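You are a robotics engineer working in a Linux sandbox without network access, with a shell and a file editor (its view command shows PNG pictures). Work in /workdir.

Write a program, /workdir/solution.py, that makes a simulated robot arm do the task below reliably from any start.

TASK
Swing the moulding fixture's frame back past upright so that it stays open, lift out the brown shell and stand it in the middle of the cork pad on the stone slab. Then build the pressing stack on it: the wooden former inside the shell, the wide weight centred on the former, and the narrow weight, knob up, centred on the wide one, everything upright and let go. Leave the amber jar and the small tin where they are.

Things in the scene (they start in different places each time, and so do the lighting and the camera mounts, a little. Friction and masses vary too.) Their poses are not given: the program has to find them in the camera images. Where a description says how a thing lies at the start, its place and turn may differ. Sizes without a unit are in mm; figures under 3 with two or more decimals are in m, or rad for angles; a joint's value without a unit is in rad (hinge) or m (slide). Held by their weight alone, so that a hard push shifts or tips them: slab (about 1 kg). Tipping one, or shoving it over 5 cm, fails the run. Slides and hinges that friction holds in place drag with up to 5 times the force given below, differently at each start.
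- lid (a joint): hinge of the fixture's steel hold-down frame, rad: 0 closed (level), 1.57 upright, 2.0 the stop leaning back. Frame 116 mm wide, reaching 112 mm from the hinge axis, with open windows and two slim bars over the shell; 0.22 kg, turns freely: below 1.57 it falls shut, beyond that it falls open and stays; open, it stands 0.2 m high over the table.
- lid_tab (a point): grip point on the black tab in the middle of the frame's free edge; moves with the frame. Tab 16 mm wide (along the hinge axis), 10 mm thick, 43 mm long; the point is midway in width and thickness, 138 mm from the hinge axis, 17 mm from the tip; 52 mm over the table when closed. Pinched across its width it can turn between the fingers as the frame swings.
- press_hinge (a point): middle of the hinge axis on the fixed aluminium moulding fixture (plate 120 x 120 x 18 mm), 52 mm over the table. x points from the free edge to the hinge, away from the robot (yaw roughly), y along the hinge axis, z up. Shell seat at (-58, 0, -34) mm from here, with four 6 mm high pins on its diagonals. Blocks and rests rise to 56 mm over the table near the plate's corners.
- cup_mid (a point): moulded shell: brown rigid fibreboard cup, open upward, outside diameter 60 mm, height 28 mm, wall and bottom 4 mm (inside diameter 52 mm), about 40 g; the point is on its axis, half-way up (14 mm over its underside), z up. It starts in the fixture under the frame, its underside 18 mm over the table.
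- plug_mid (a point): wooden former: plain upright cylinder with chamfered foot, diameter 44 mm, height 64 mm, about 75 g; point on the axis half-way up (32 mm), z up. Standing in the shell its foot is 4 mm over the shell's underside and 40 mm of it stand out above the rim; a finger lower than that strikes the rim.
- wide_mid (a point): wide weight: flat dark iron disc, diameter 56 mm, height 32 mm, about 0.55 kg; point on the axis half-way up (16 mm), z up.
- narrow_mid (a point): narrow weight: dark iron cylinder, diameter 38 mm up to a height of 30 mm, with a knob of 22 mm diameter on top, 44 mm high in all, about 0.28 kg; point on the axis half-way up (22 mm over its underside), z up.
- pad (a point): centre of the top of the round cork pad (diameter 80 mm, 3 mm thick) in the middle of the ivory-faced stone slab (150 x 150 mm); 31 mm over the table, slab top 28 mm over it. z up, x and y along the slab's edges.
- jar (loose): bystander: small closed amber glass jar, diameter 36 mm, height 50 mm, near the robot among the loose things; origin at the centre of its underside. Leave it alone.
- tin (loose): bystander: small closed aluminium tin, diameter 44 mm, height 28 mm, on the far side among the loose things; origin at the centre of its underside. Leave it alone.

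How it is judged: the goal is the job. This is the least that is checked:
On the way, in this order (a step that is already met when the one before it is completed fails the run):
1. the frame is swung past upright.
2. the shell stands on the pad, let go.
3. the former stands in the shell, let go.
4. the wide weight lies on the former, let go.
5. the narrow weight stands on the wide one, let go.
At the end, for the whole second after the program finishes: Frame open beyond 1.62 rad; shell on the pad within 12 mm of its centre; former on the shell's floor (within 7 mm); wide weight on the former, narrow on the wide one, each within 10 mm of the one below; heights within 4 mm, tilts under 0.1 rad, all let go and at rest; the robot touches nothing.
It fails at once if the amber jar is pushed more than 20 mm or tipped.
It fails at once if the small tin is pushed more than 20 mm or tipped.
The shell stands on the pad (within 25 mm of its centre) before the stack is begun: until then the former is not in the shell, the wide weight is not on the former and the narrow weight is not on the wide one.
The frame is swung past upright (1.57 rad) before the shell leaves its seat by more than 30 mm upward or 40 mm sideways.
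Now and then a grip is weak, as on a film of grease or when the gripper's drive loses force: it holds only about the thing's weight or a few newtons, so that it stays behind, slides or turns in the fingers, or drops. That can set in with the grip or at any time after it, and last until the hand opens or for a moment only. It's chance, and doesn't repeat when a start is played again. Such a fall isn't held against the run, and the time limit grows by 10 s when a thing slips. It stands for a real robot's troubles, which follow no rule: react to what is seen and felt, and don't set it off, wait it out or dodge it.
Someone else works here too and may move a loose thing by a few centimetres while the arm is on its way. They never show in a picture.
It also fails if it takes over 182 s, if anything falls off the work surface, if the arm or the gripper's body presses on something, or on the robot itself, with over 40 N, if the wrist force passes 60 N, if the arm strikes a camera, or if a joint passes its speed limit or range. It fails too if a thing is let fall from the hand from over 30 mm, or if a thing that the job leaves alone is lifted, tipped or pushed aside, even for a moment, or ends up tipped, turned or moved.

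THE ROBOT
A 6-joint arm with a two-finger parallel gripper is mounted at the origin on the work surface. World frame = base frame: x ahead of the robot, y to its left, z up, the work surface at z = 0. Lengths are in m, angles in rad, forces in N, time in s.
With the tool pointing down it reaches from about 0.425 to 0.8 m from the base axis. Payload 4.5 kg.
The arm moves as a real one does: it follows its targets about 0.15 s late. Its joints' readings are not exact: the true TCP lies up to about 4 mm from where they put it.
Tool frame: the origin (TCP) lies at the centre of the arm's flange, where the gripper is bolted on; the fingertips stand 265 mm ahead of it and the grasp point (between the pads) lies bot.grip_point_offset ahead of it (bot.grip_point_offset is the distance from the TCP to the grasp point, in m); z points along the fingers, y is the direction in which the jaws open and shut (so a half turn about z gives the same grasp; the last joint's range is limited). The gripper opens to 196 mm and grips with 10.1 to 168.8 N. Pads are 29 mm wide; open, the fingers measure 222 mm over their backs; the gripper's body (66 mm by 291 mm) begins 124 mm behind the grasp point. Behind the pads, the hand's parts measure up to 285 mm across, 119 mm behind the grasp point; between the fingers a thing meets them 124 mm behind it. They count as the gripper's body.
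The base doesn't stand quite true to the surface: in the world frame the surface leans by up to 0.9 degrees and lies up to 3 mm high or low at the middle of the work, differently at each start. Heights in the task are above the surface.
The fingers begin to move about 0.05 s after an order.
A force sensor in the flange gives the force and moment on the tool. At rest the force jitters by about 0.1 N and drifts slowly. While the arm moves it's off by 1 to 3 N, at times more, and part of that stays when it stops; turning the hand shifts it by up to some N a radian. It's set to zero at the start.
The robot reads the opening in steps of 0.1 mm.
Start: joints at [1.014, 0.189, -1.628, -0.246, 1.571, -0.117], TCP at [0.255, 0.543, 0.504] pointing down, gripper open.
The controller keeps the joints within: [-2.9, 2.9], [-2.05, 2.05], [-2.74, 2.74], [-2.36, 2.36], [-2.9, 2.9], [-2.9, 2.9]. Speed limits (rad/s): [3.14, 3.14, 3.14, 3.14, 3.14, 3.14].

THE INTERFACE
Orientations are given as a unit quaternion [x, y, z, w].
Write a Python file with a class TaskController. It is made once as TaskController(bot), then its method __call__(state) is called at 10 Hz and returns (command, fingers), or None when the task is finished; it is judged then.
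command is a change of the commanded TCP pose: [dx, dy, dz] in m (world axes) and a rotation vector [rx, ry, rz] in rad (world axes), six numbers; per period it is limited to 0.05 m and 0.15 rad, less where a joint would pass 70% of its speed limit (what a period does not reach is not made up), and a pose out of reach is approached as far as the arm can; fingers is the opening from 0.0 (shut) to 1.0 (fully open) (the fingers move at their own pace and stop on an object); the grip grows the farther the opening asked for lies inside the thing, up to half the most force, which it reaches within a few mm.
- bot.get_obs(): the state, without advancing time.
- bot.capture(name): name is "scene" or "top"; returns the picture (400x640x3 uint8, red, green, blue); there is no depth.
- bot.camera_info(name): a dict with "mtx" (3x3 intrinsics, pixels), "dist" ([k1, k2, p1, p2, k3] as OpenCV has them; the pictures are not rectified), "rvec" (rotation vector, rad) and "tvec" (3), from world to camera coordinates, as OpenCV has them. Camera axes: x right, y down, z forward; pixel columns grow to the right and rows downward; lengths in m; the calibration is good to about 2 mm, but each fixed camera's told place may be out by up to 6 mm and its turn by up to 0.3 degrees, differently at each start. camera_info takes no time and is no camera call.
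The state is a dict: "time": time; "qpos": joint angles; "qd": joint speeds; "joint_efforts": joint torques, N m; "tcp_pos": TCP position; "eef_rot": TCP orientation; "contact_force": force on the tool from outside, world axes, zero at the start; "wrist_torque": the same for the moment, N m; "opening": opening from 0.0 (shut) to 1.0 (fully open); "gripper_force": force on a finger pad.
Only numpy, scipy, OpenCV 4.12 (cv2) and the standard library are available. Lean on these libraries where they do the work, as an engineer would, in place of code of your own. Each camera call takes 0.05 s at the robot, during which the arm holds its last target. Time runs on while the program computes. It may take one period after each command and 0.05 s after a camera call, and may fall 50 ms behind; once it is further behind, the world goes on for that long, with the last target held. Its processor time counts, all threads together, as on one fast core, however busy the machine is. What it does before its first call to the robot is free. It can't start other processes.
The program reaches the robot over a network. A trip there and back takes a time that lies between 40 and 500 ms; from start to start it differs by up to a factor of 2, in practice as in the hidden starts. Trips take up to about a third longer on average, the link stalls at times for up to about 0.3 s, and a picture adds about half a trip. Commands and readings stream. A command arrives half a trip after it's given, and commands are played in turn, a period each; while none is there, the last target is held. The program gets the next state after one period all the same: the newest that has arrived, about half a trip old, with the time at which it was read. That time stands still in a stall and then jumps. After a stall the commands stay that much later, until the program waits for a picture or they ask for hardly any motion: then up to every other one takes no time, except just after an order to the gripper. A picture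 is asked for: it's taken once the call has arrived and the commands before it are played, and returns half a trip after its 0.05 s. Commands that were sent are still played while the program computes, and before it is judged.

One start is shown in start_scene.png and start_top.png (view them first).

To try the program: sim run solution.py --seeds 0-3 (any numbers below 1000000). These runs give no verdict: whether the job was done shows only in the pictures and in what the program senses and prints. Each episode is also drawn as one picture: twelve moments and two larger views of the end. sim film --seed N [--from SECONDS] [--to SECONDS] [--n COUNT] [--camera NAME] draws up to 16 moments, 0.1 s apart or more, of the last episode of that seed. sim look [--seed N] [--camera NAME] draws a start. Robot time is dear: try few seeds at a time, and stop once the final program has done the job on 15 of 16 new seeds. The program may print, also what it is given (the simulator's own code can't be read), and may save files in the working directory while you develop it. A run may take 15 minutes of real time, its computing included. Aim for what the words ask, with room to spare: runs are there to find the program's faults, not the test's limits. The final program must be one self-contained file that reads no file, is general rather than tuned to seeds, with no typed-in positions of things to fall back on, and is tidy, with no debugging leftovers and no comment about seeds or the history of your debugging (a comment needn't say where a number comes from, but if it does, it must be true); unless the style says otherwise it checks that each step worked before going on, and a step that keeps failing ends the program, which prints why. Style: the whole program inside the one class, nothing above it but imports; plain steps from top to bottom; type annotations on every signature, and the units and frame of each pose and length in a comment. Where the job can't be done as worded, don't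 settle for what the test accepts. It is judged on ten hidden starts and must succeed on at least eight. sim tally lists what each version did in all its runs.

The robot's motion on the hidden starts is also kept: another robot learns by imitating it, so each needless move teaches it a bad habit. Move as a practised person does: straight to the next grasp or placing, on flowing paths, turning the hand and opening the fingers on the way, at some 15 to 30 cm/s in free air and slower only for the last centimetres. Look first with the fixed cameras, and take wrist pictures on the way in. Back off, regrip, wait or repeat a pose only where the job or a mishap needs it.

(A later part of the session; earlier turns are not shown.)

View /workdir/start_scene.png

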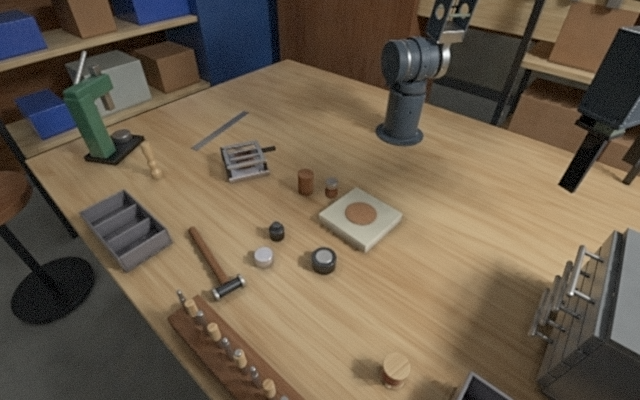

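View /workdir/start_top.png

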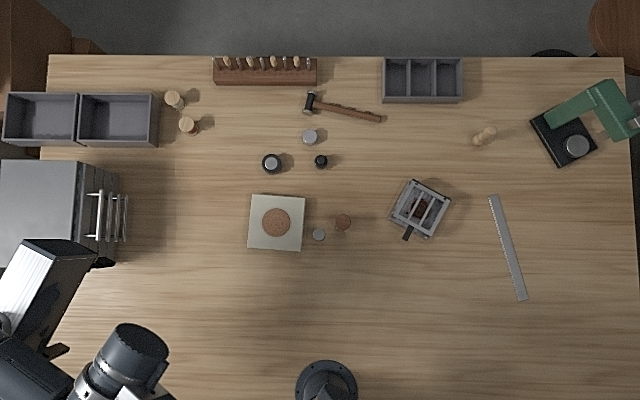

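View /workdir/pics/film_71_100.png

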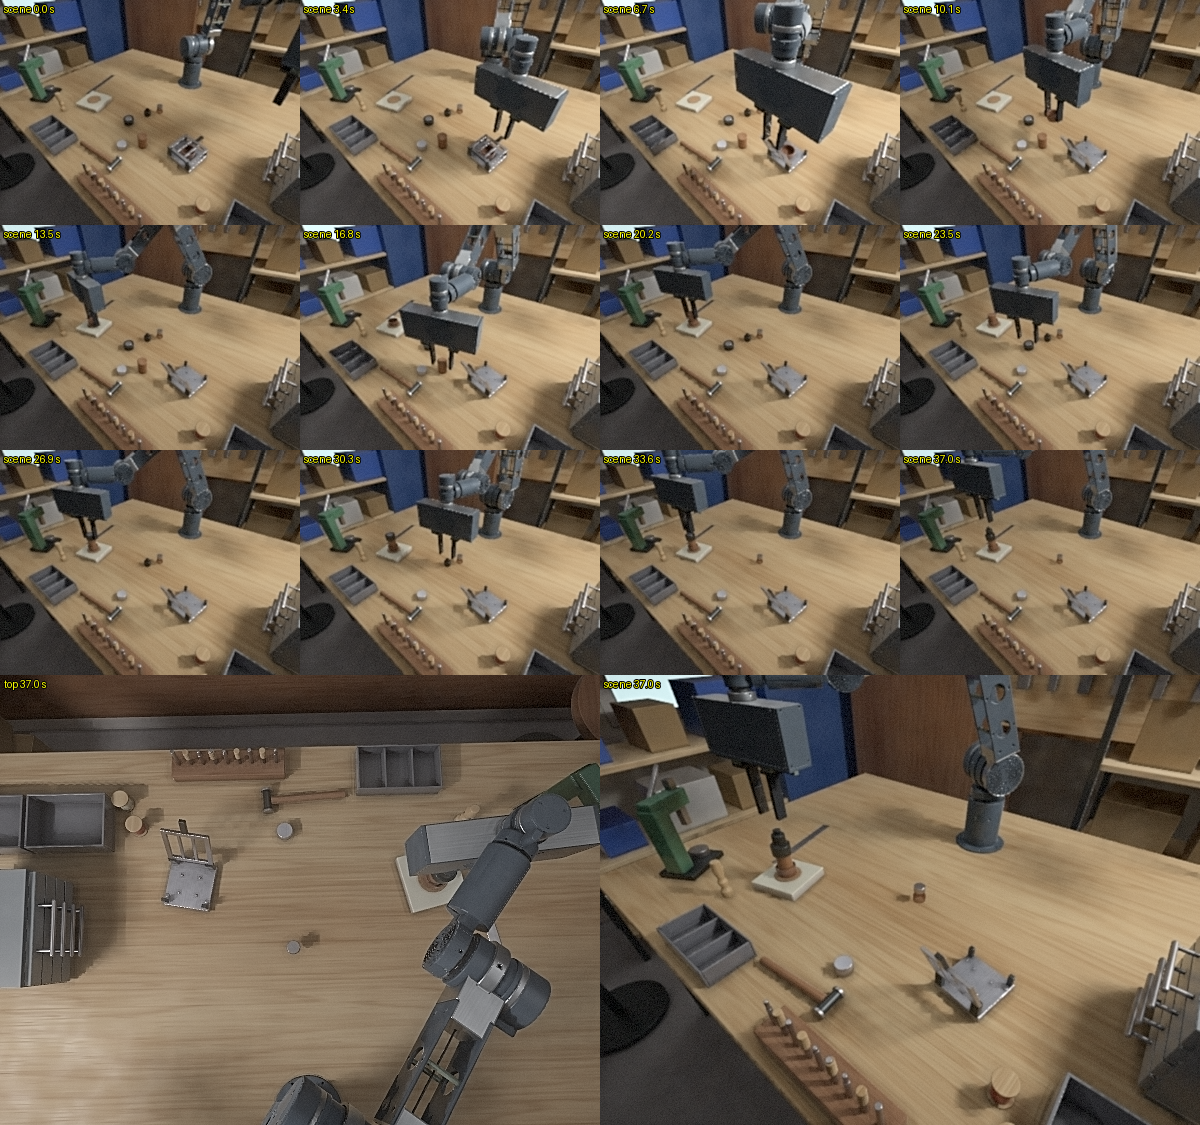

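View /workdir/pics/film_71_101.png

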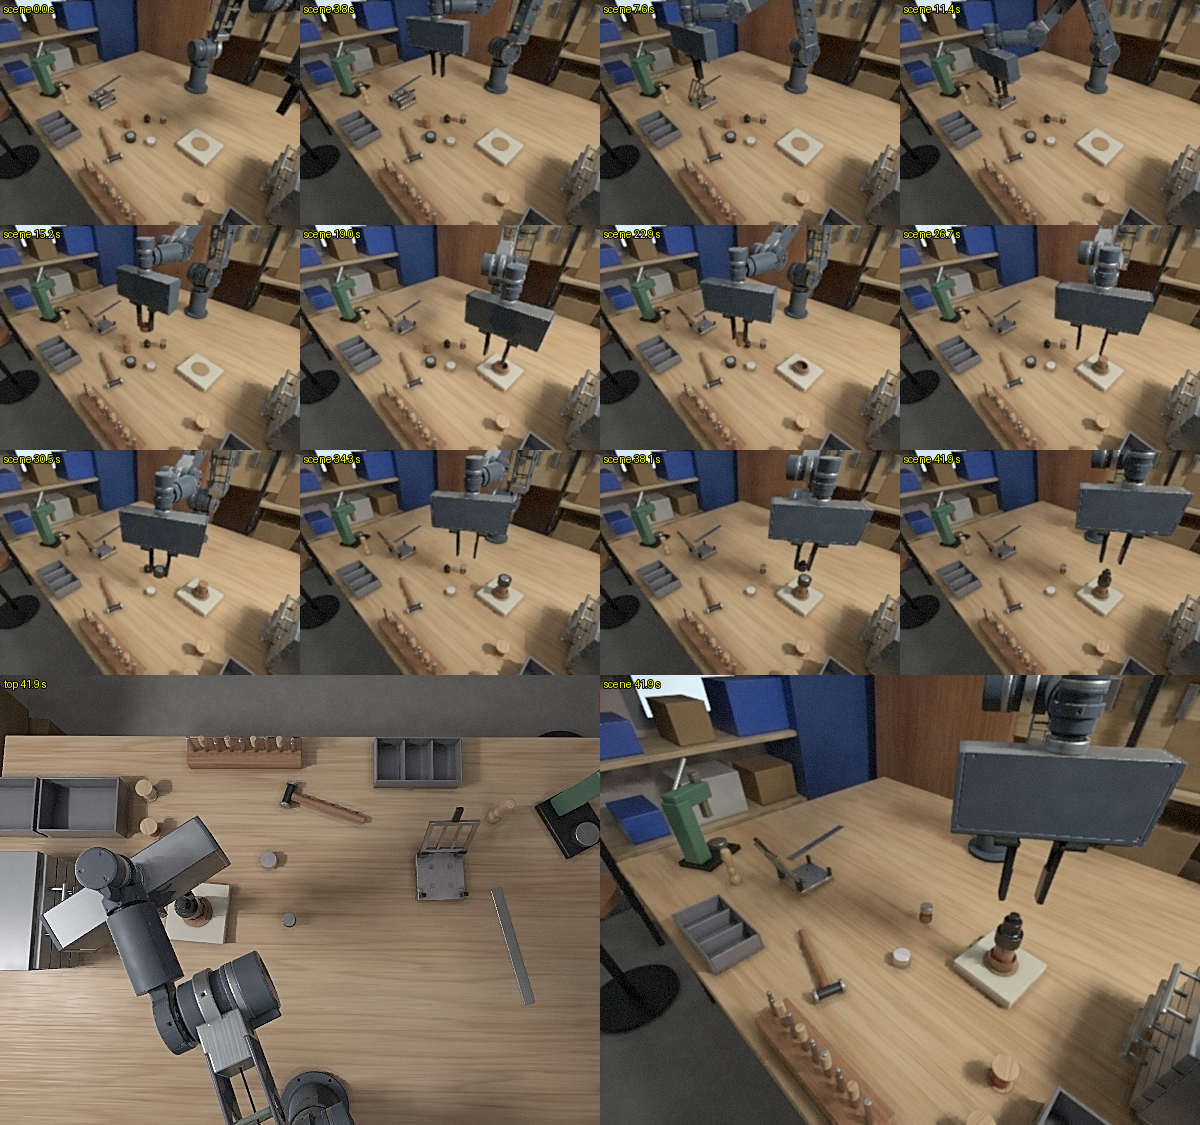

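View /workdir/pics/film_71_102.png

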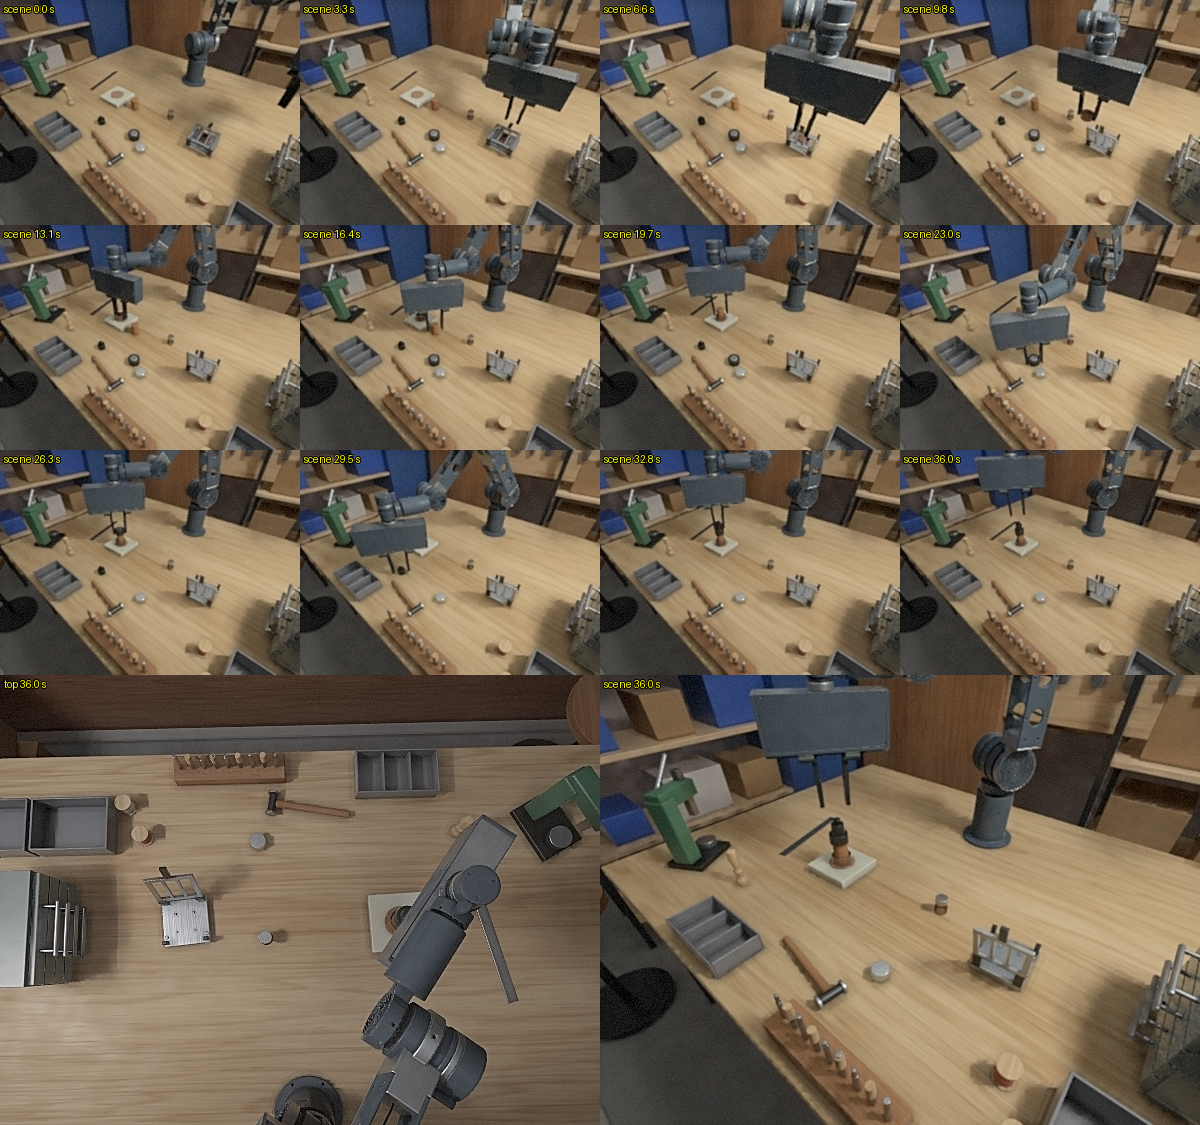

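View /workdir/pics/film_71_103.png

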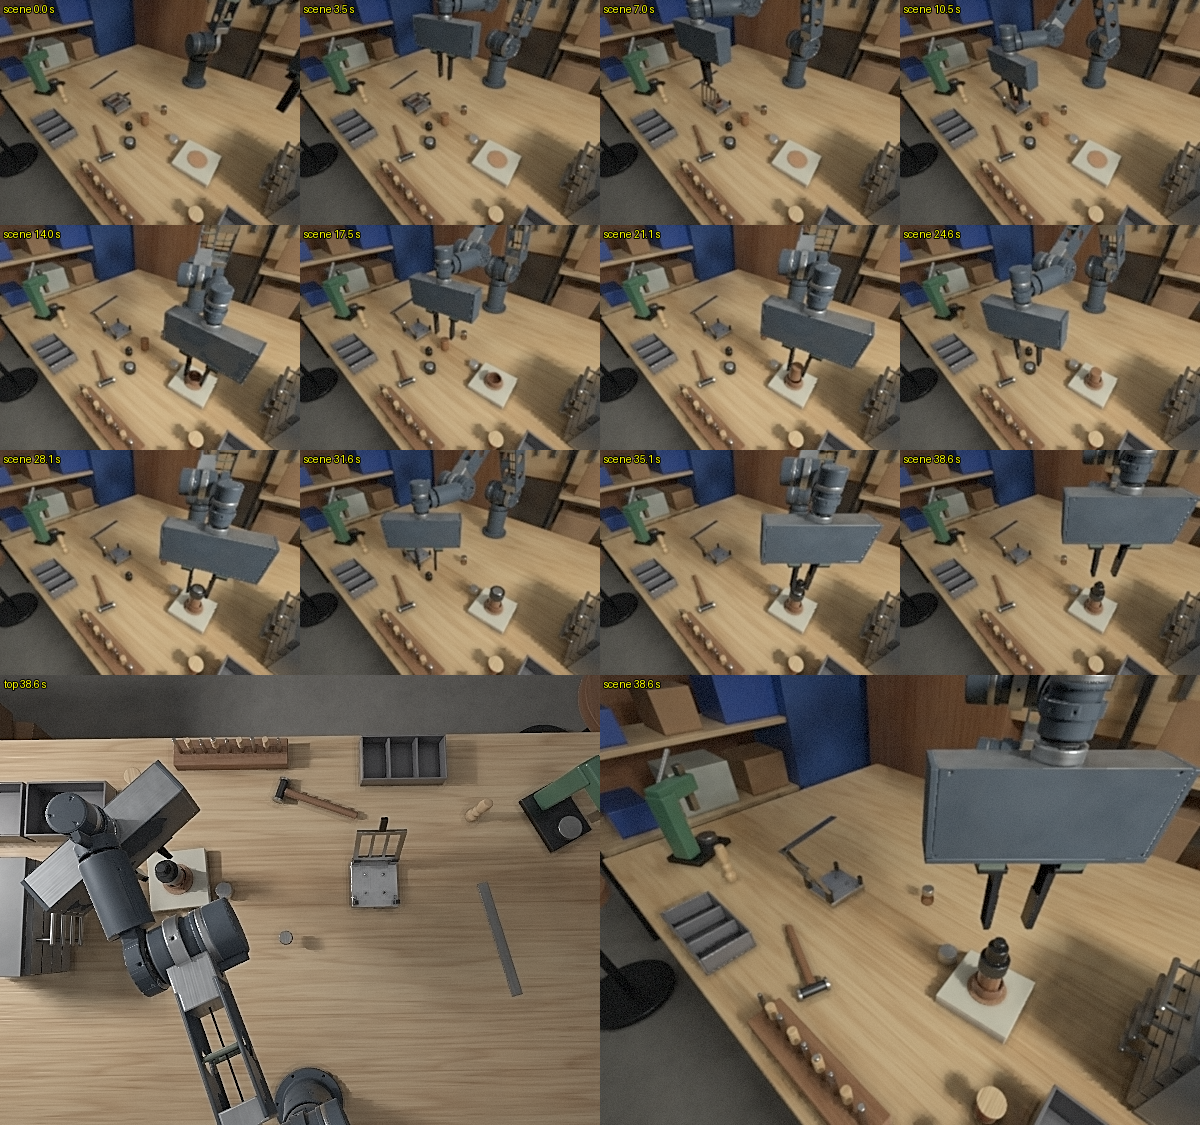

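```bash
cd /workdir && sim run solution.py --seeds 104-107
```

```text
seed 104: ran (40.61 s, 0.47 s of it while the program computed)
  peaks (forces smoothed over 0.04 s; joint_speed as a share of its limit): {'wrist_N': 10.9, 'joint_speed': 0.3}
  printed:
    9.3 s: the shell slipped out of the fingers
    The stack is built.
seed 105: ran (38.43 s, 0.59 s of it while the program computed)
  peaks (forces smoothed over 0.04 s; joint_speed as a share of its limit): {'wrist_N': 19.35, 'joint_speed': 0.37}; upsets: ['slab was moved 29 mm at 11.3 s']
  printed:
    The stack is built.
seed 106: ran (36.78 s, 0.46 s of it while the program computed)
  peaks (forces smoothed over 0.04 s; joint_speed as a share of its limit): {'wrist_N': 24.87, 'joint_speed': 0.32}
  printed:
    The stack is built.
seed 107: ran (34.96 s, 0.42 s of it while the program computed)
  peaks (forces smoothed over 0.04 s; joint_speed as a share of its limit): {'wrist_N': 16.67, 'joint_speed': 0.39}
  printed:
    The stack is built.
seed 104 drawn, picture: /workdir/pics/film_75_104.png
seed 105 drawn, picture: /workdir/pics/film_75_105.png
seed 106 drawn, picture: /workdir/pics/film_75_106.png
seed 107 drawn, picture: /workdir/pics/film_75_107.png
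4 run
```

View /workdir/pics/film_75_104.png

View /workdir/pics/film_75_105.png

View /workdir/pics/film_75_106.png

View /workdir/pics/film_75_107.png

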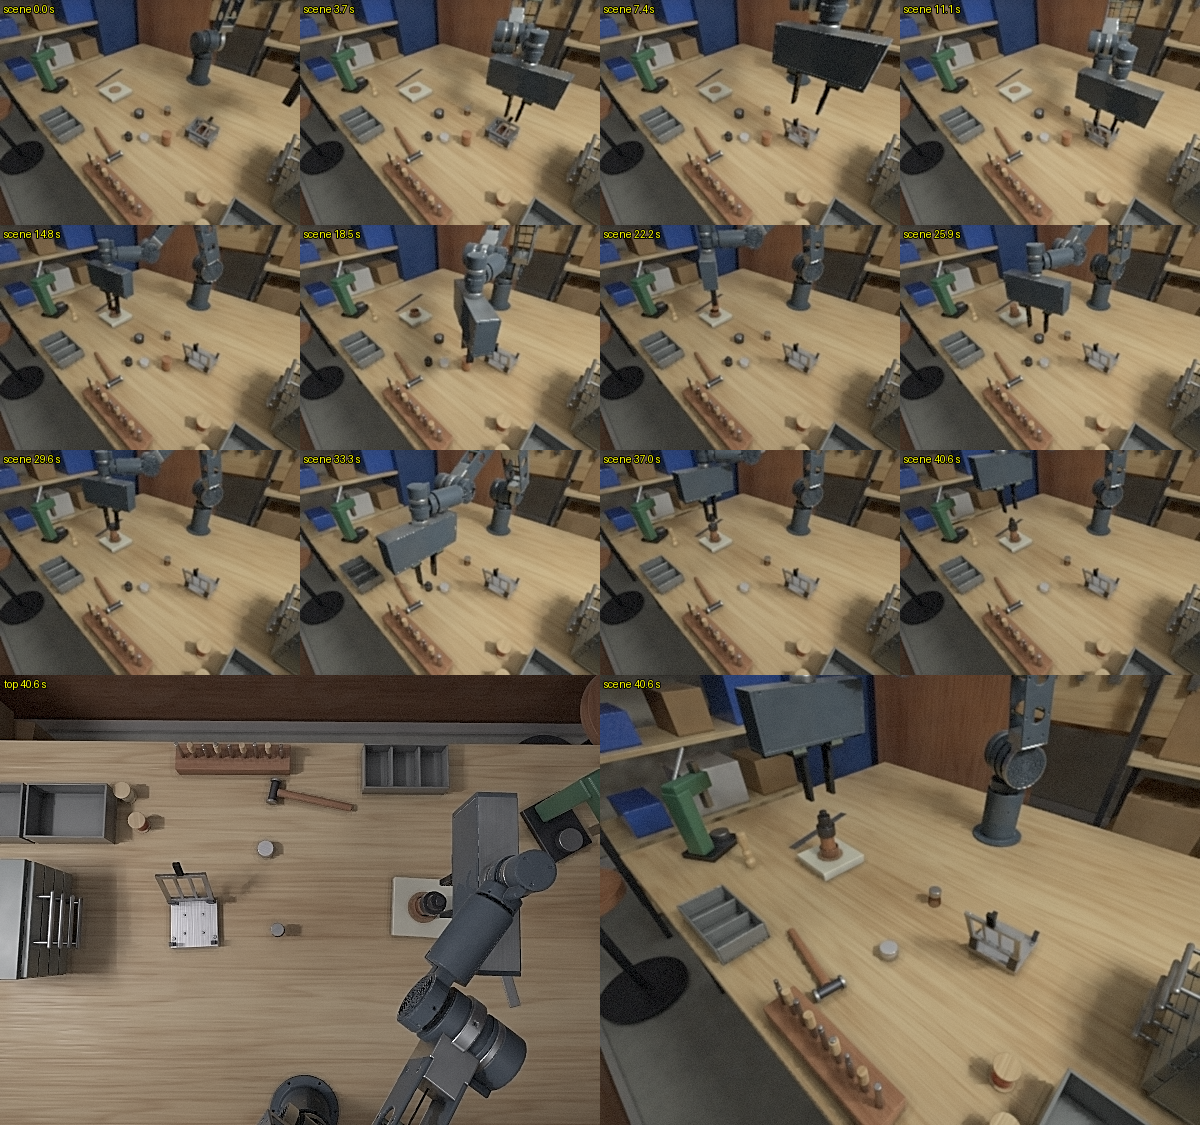

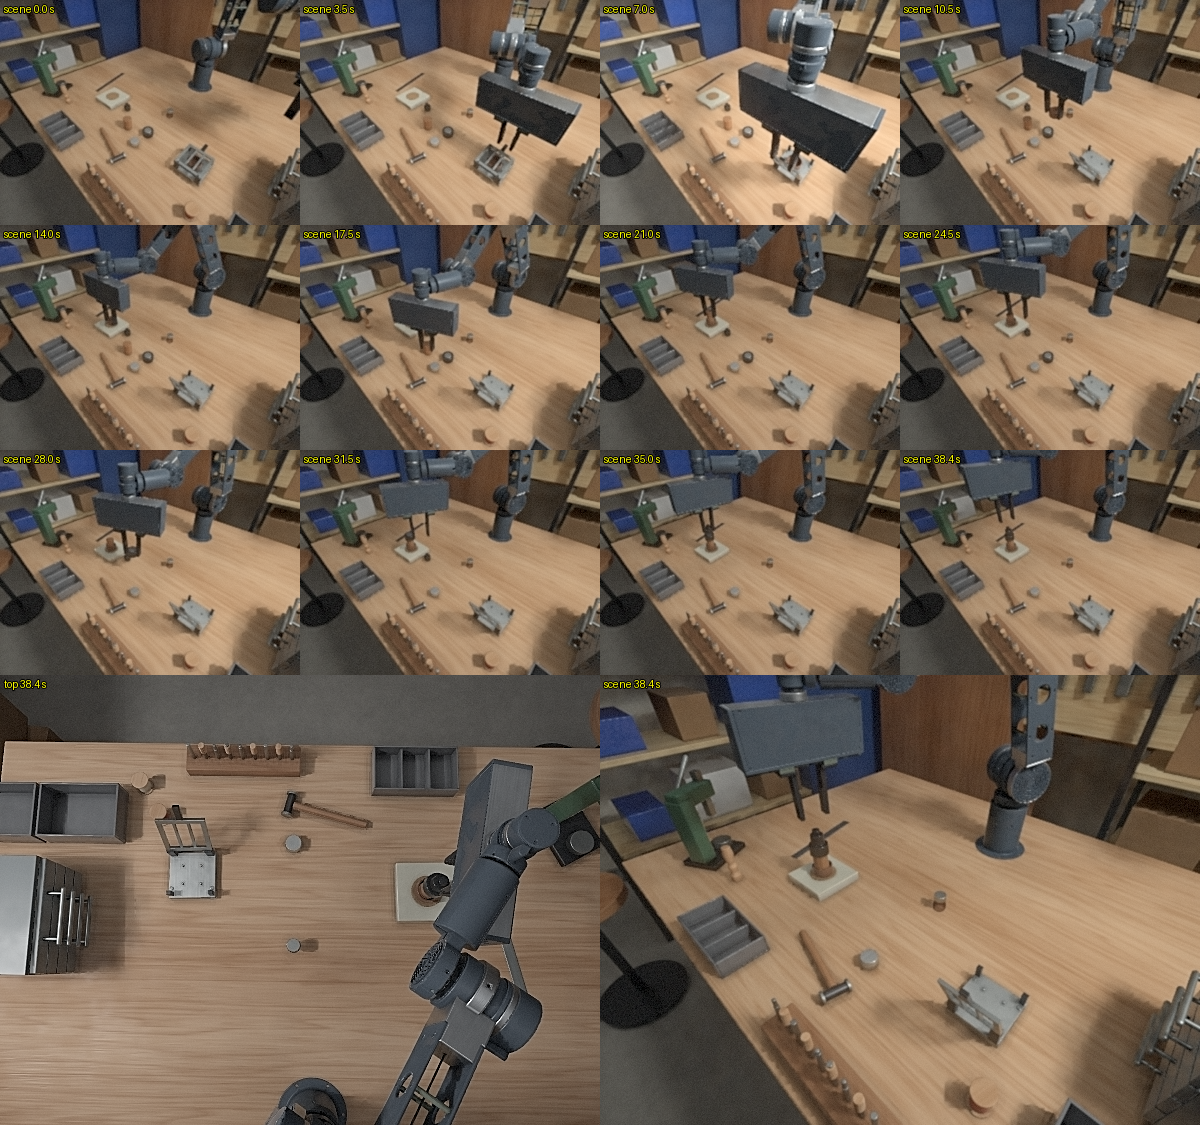

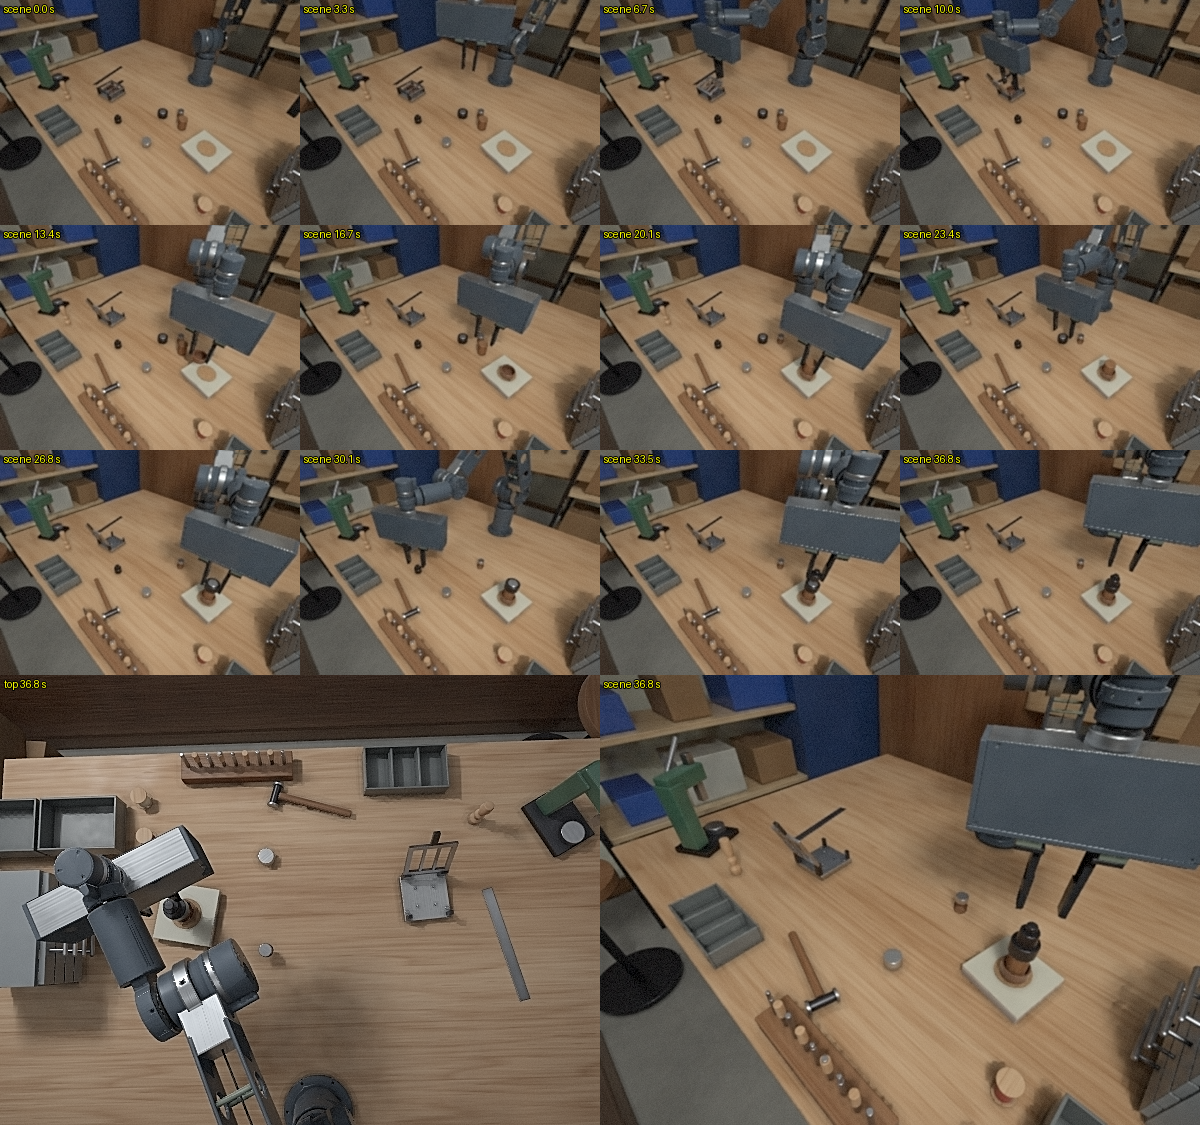

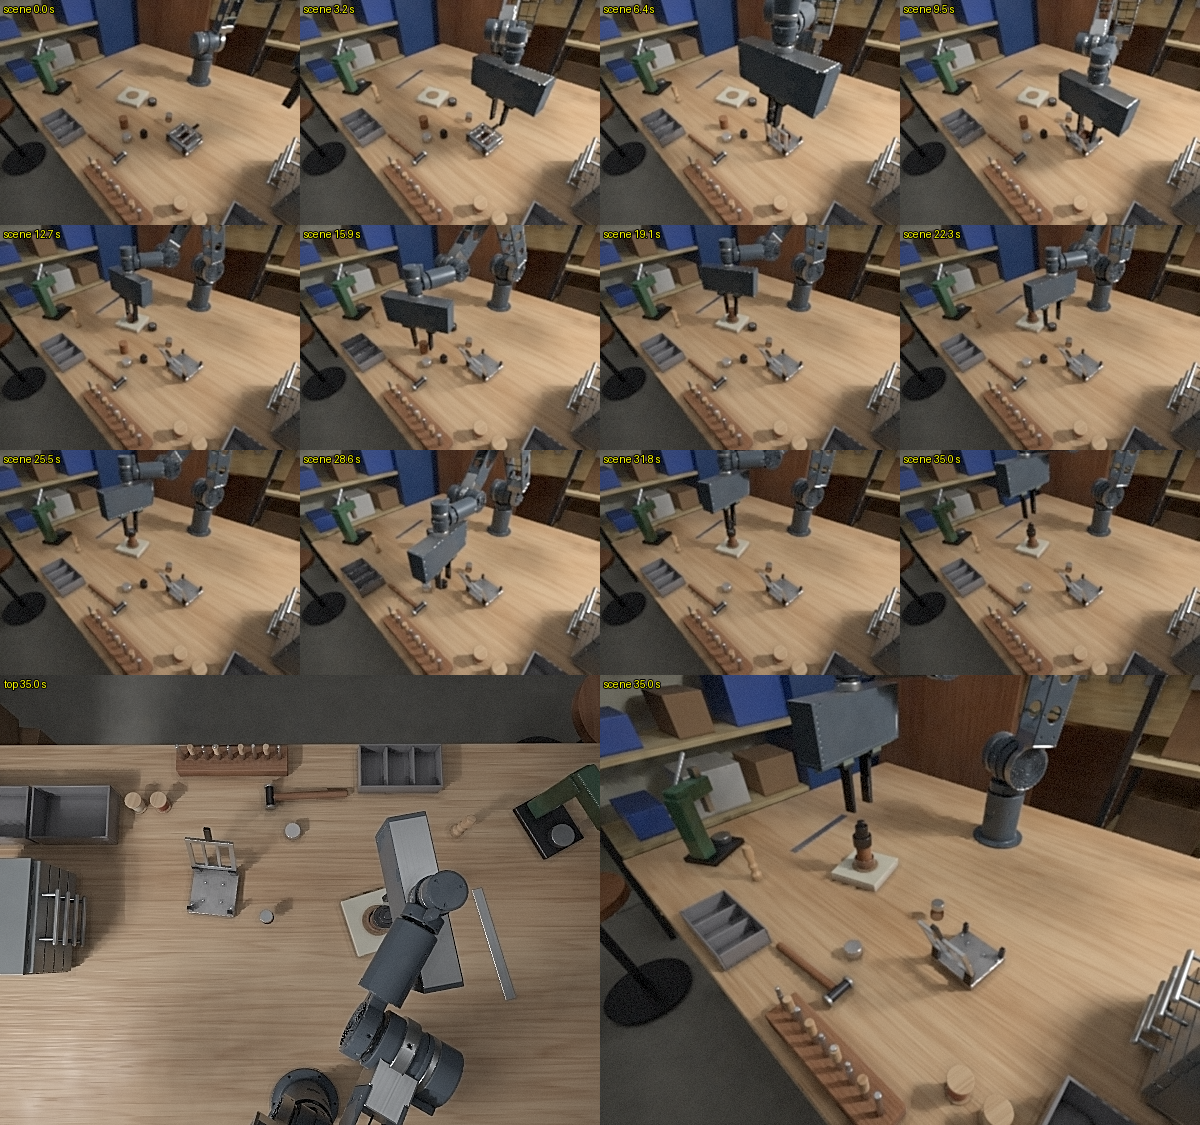

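```bash
cd /workdir && sim film --seed 105 --from 19 --to 25 --n 16 --camera scene; sim run solution.py --seeds 108-111
```

```text
picture: /workdir/pics/part_2_105.png
seed 108: ran (38.18 s, 0.47 s of it while the program computed)
  peaks (forces smoothed over 0.04 s; joint_speed as a share of its limit): {'wrist_N': 17.35, 'joint_speed': 0.32}; upsets: ['slab was moved 27 mm at 10.6 s']
  printed:
    The stack is built.
seed 109: ran (60.82 s, 1.23 s of it while the program computed)
  peaks (forces smoothed over 0.04 s; joint_speed as a share of its limit): {'wrist_N': 12.91, 'joint_speed': 0.4}
  printed:
    27.6 s: the former is not where it was
    39.2 s: the wide slipped out of the fingers
    The stack is built.
seed 110: ran (39.2 s, 0.41 s of it while the program computed)
  peaks (forces smoothed over 0.04 s; joint_speed as a share of its limit): {'wrist_N': 22.68, 'joint_speed': 0.31}
  printed:
    The stack is built.
seed 111: ran (34.57 s, 0.48 s of it while the program computed)
  peaks (forces smoothed over 0.04 s; joint_speed as a share of its limit): {'wrist_N': 15.05, 'joint_speed': 0.35}
  printed:
    The stack is built.
seed 108 drawn, picture: /workdir/pics/film_79_108.png
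seed 109 drawn, picture: /workdir/pics/film_79_109.png
seed 110 drawn, picture: /workdir/pics/film_79_110.png
seed 111 drawn, picture: /workdir/pics/film_79_111.png
4 run
```

View /workdir/pics/part_2_105.png

View /workdir/pics/film_79_108.png

View /workdir/pics/film_79_109.png

View /workdir/pics/film_79_110.png

View /workdir/pics/film_79_111.png

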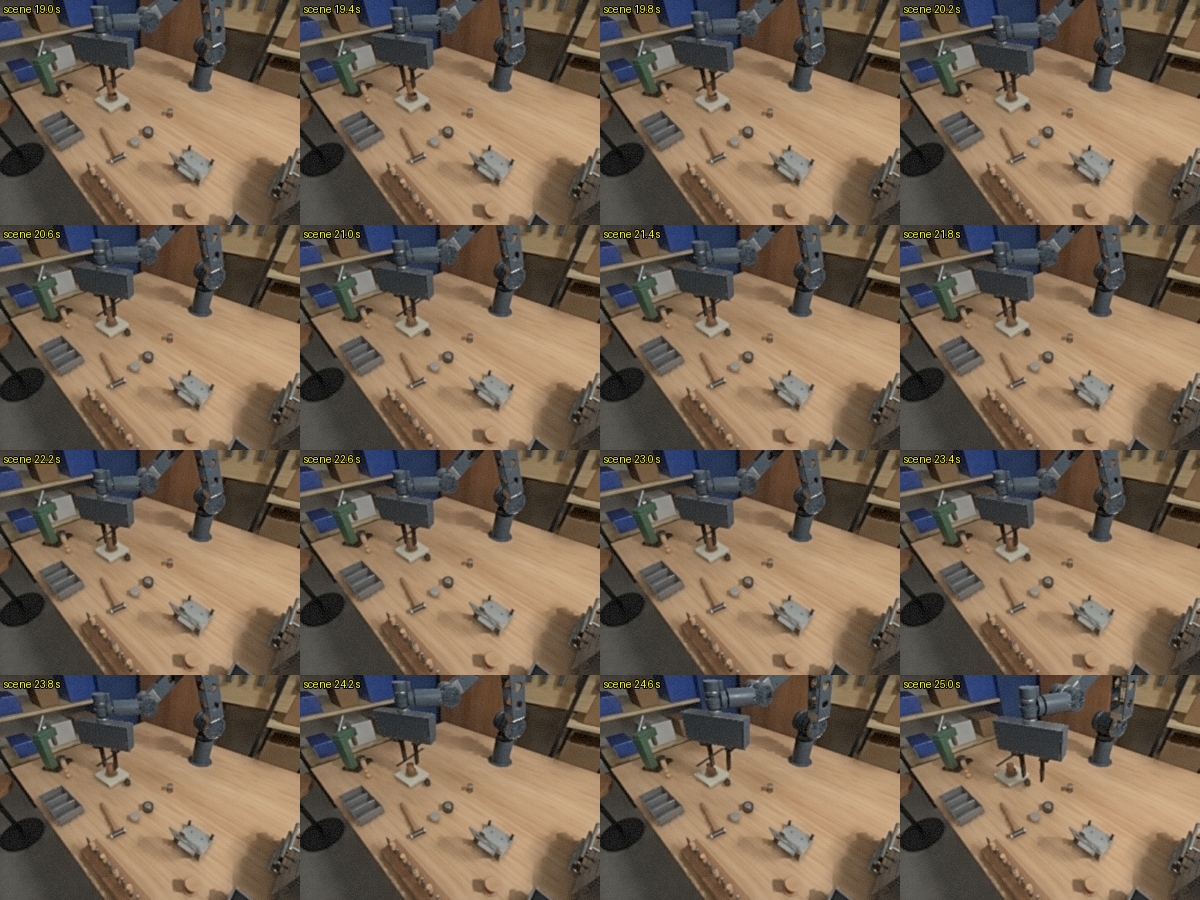

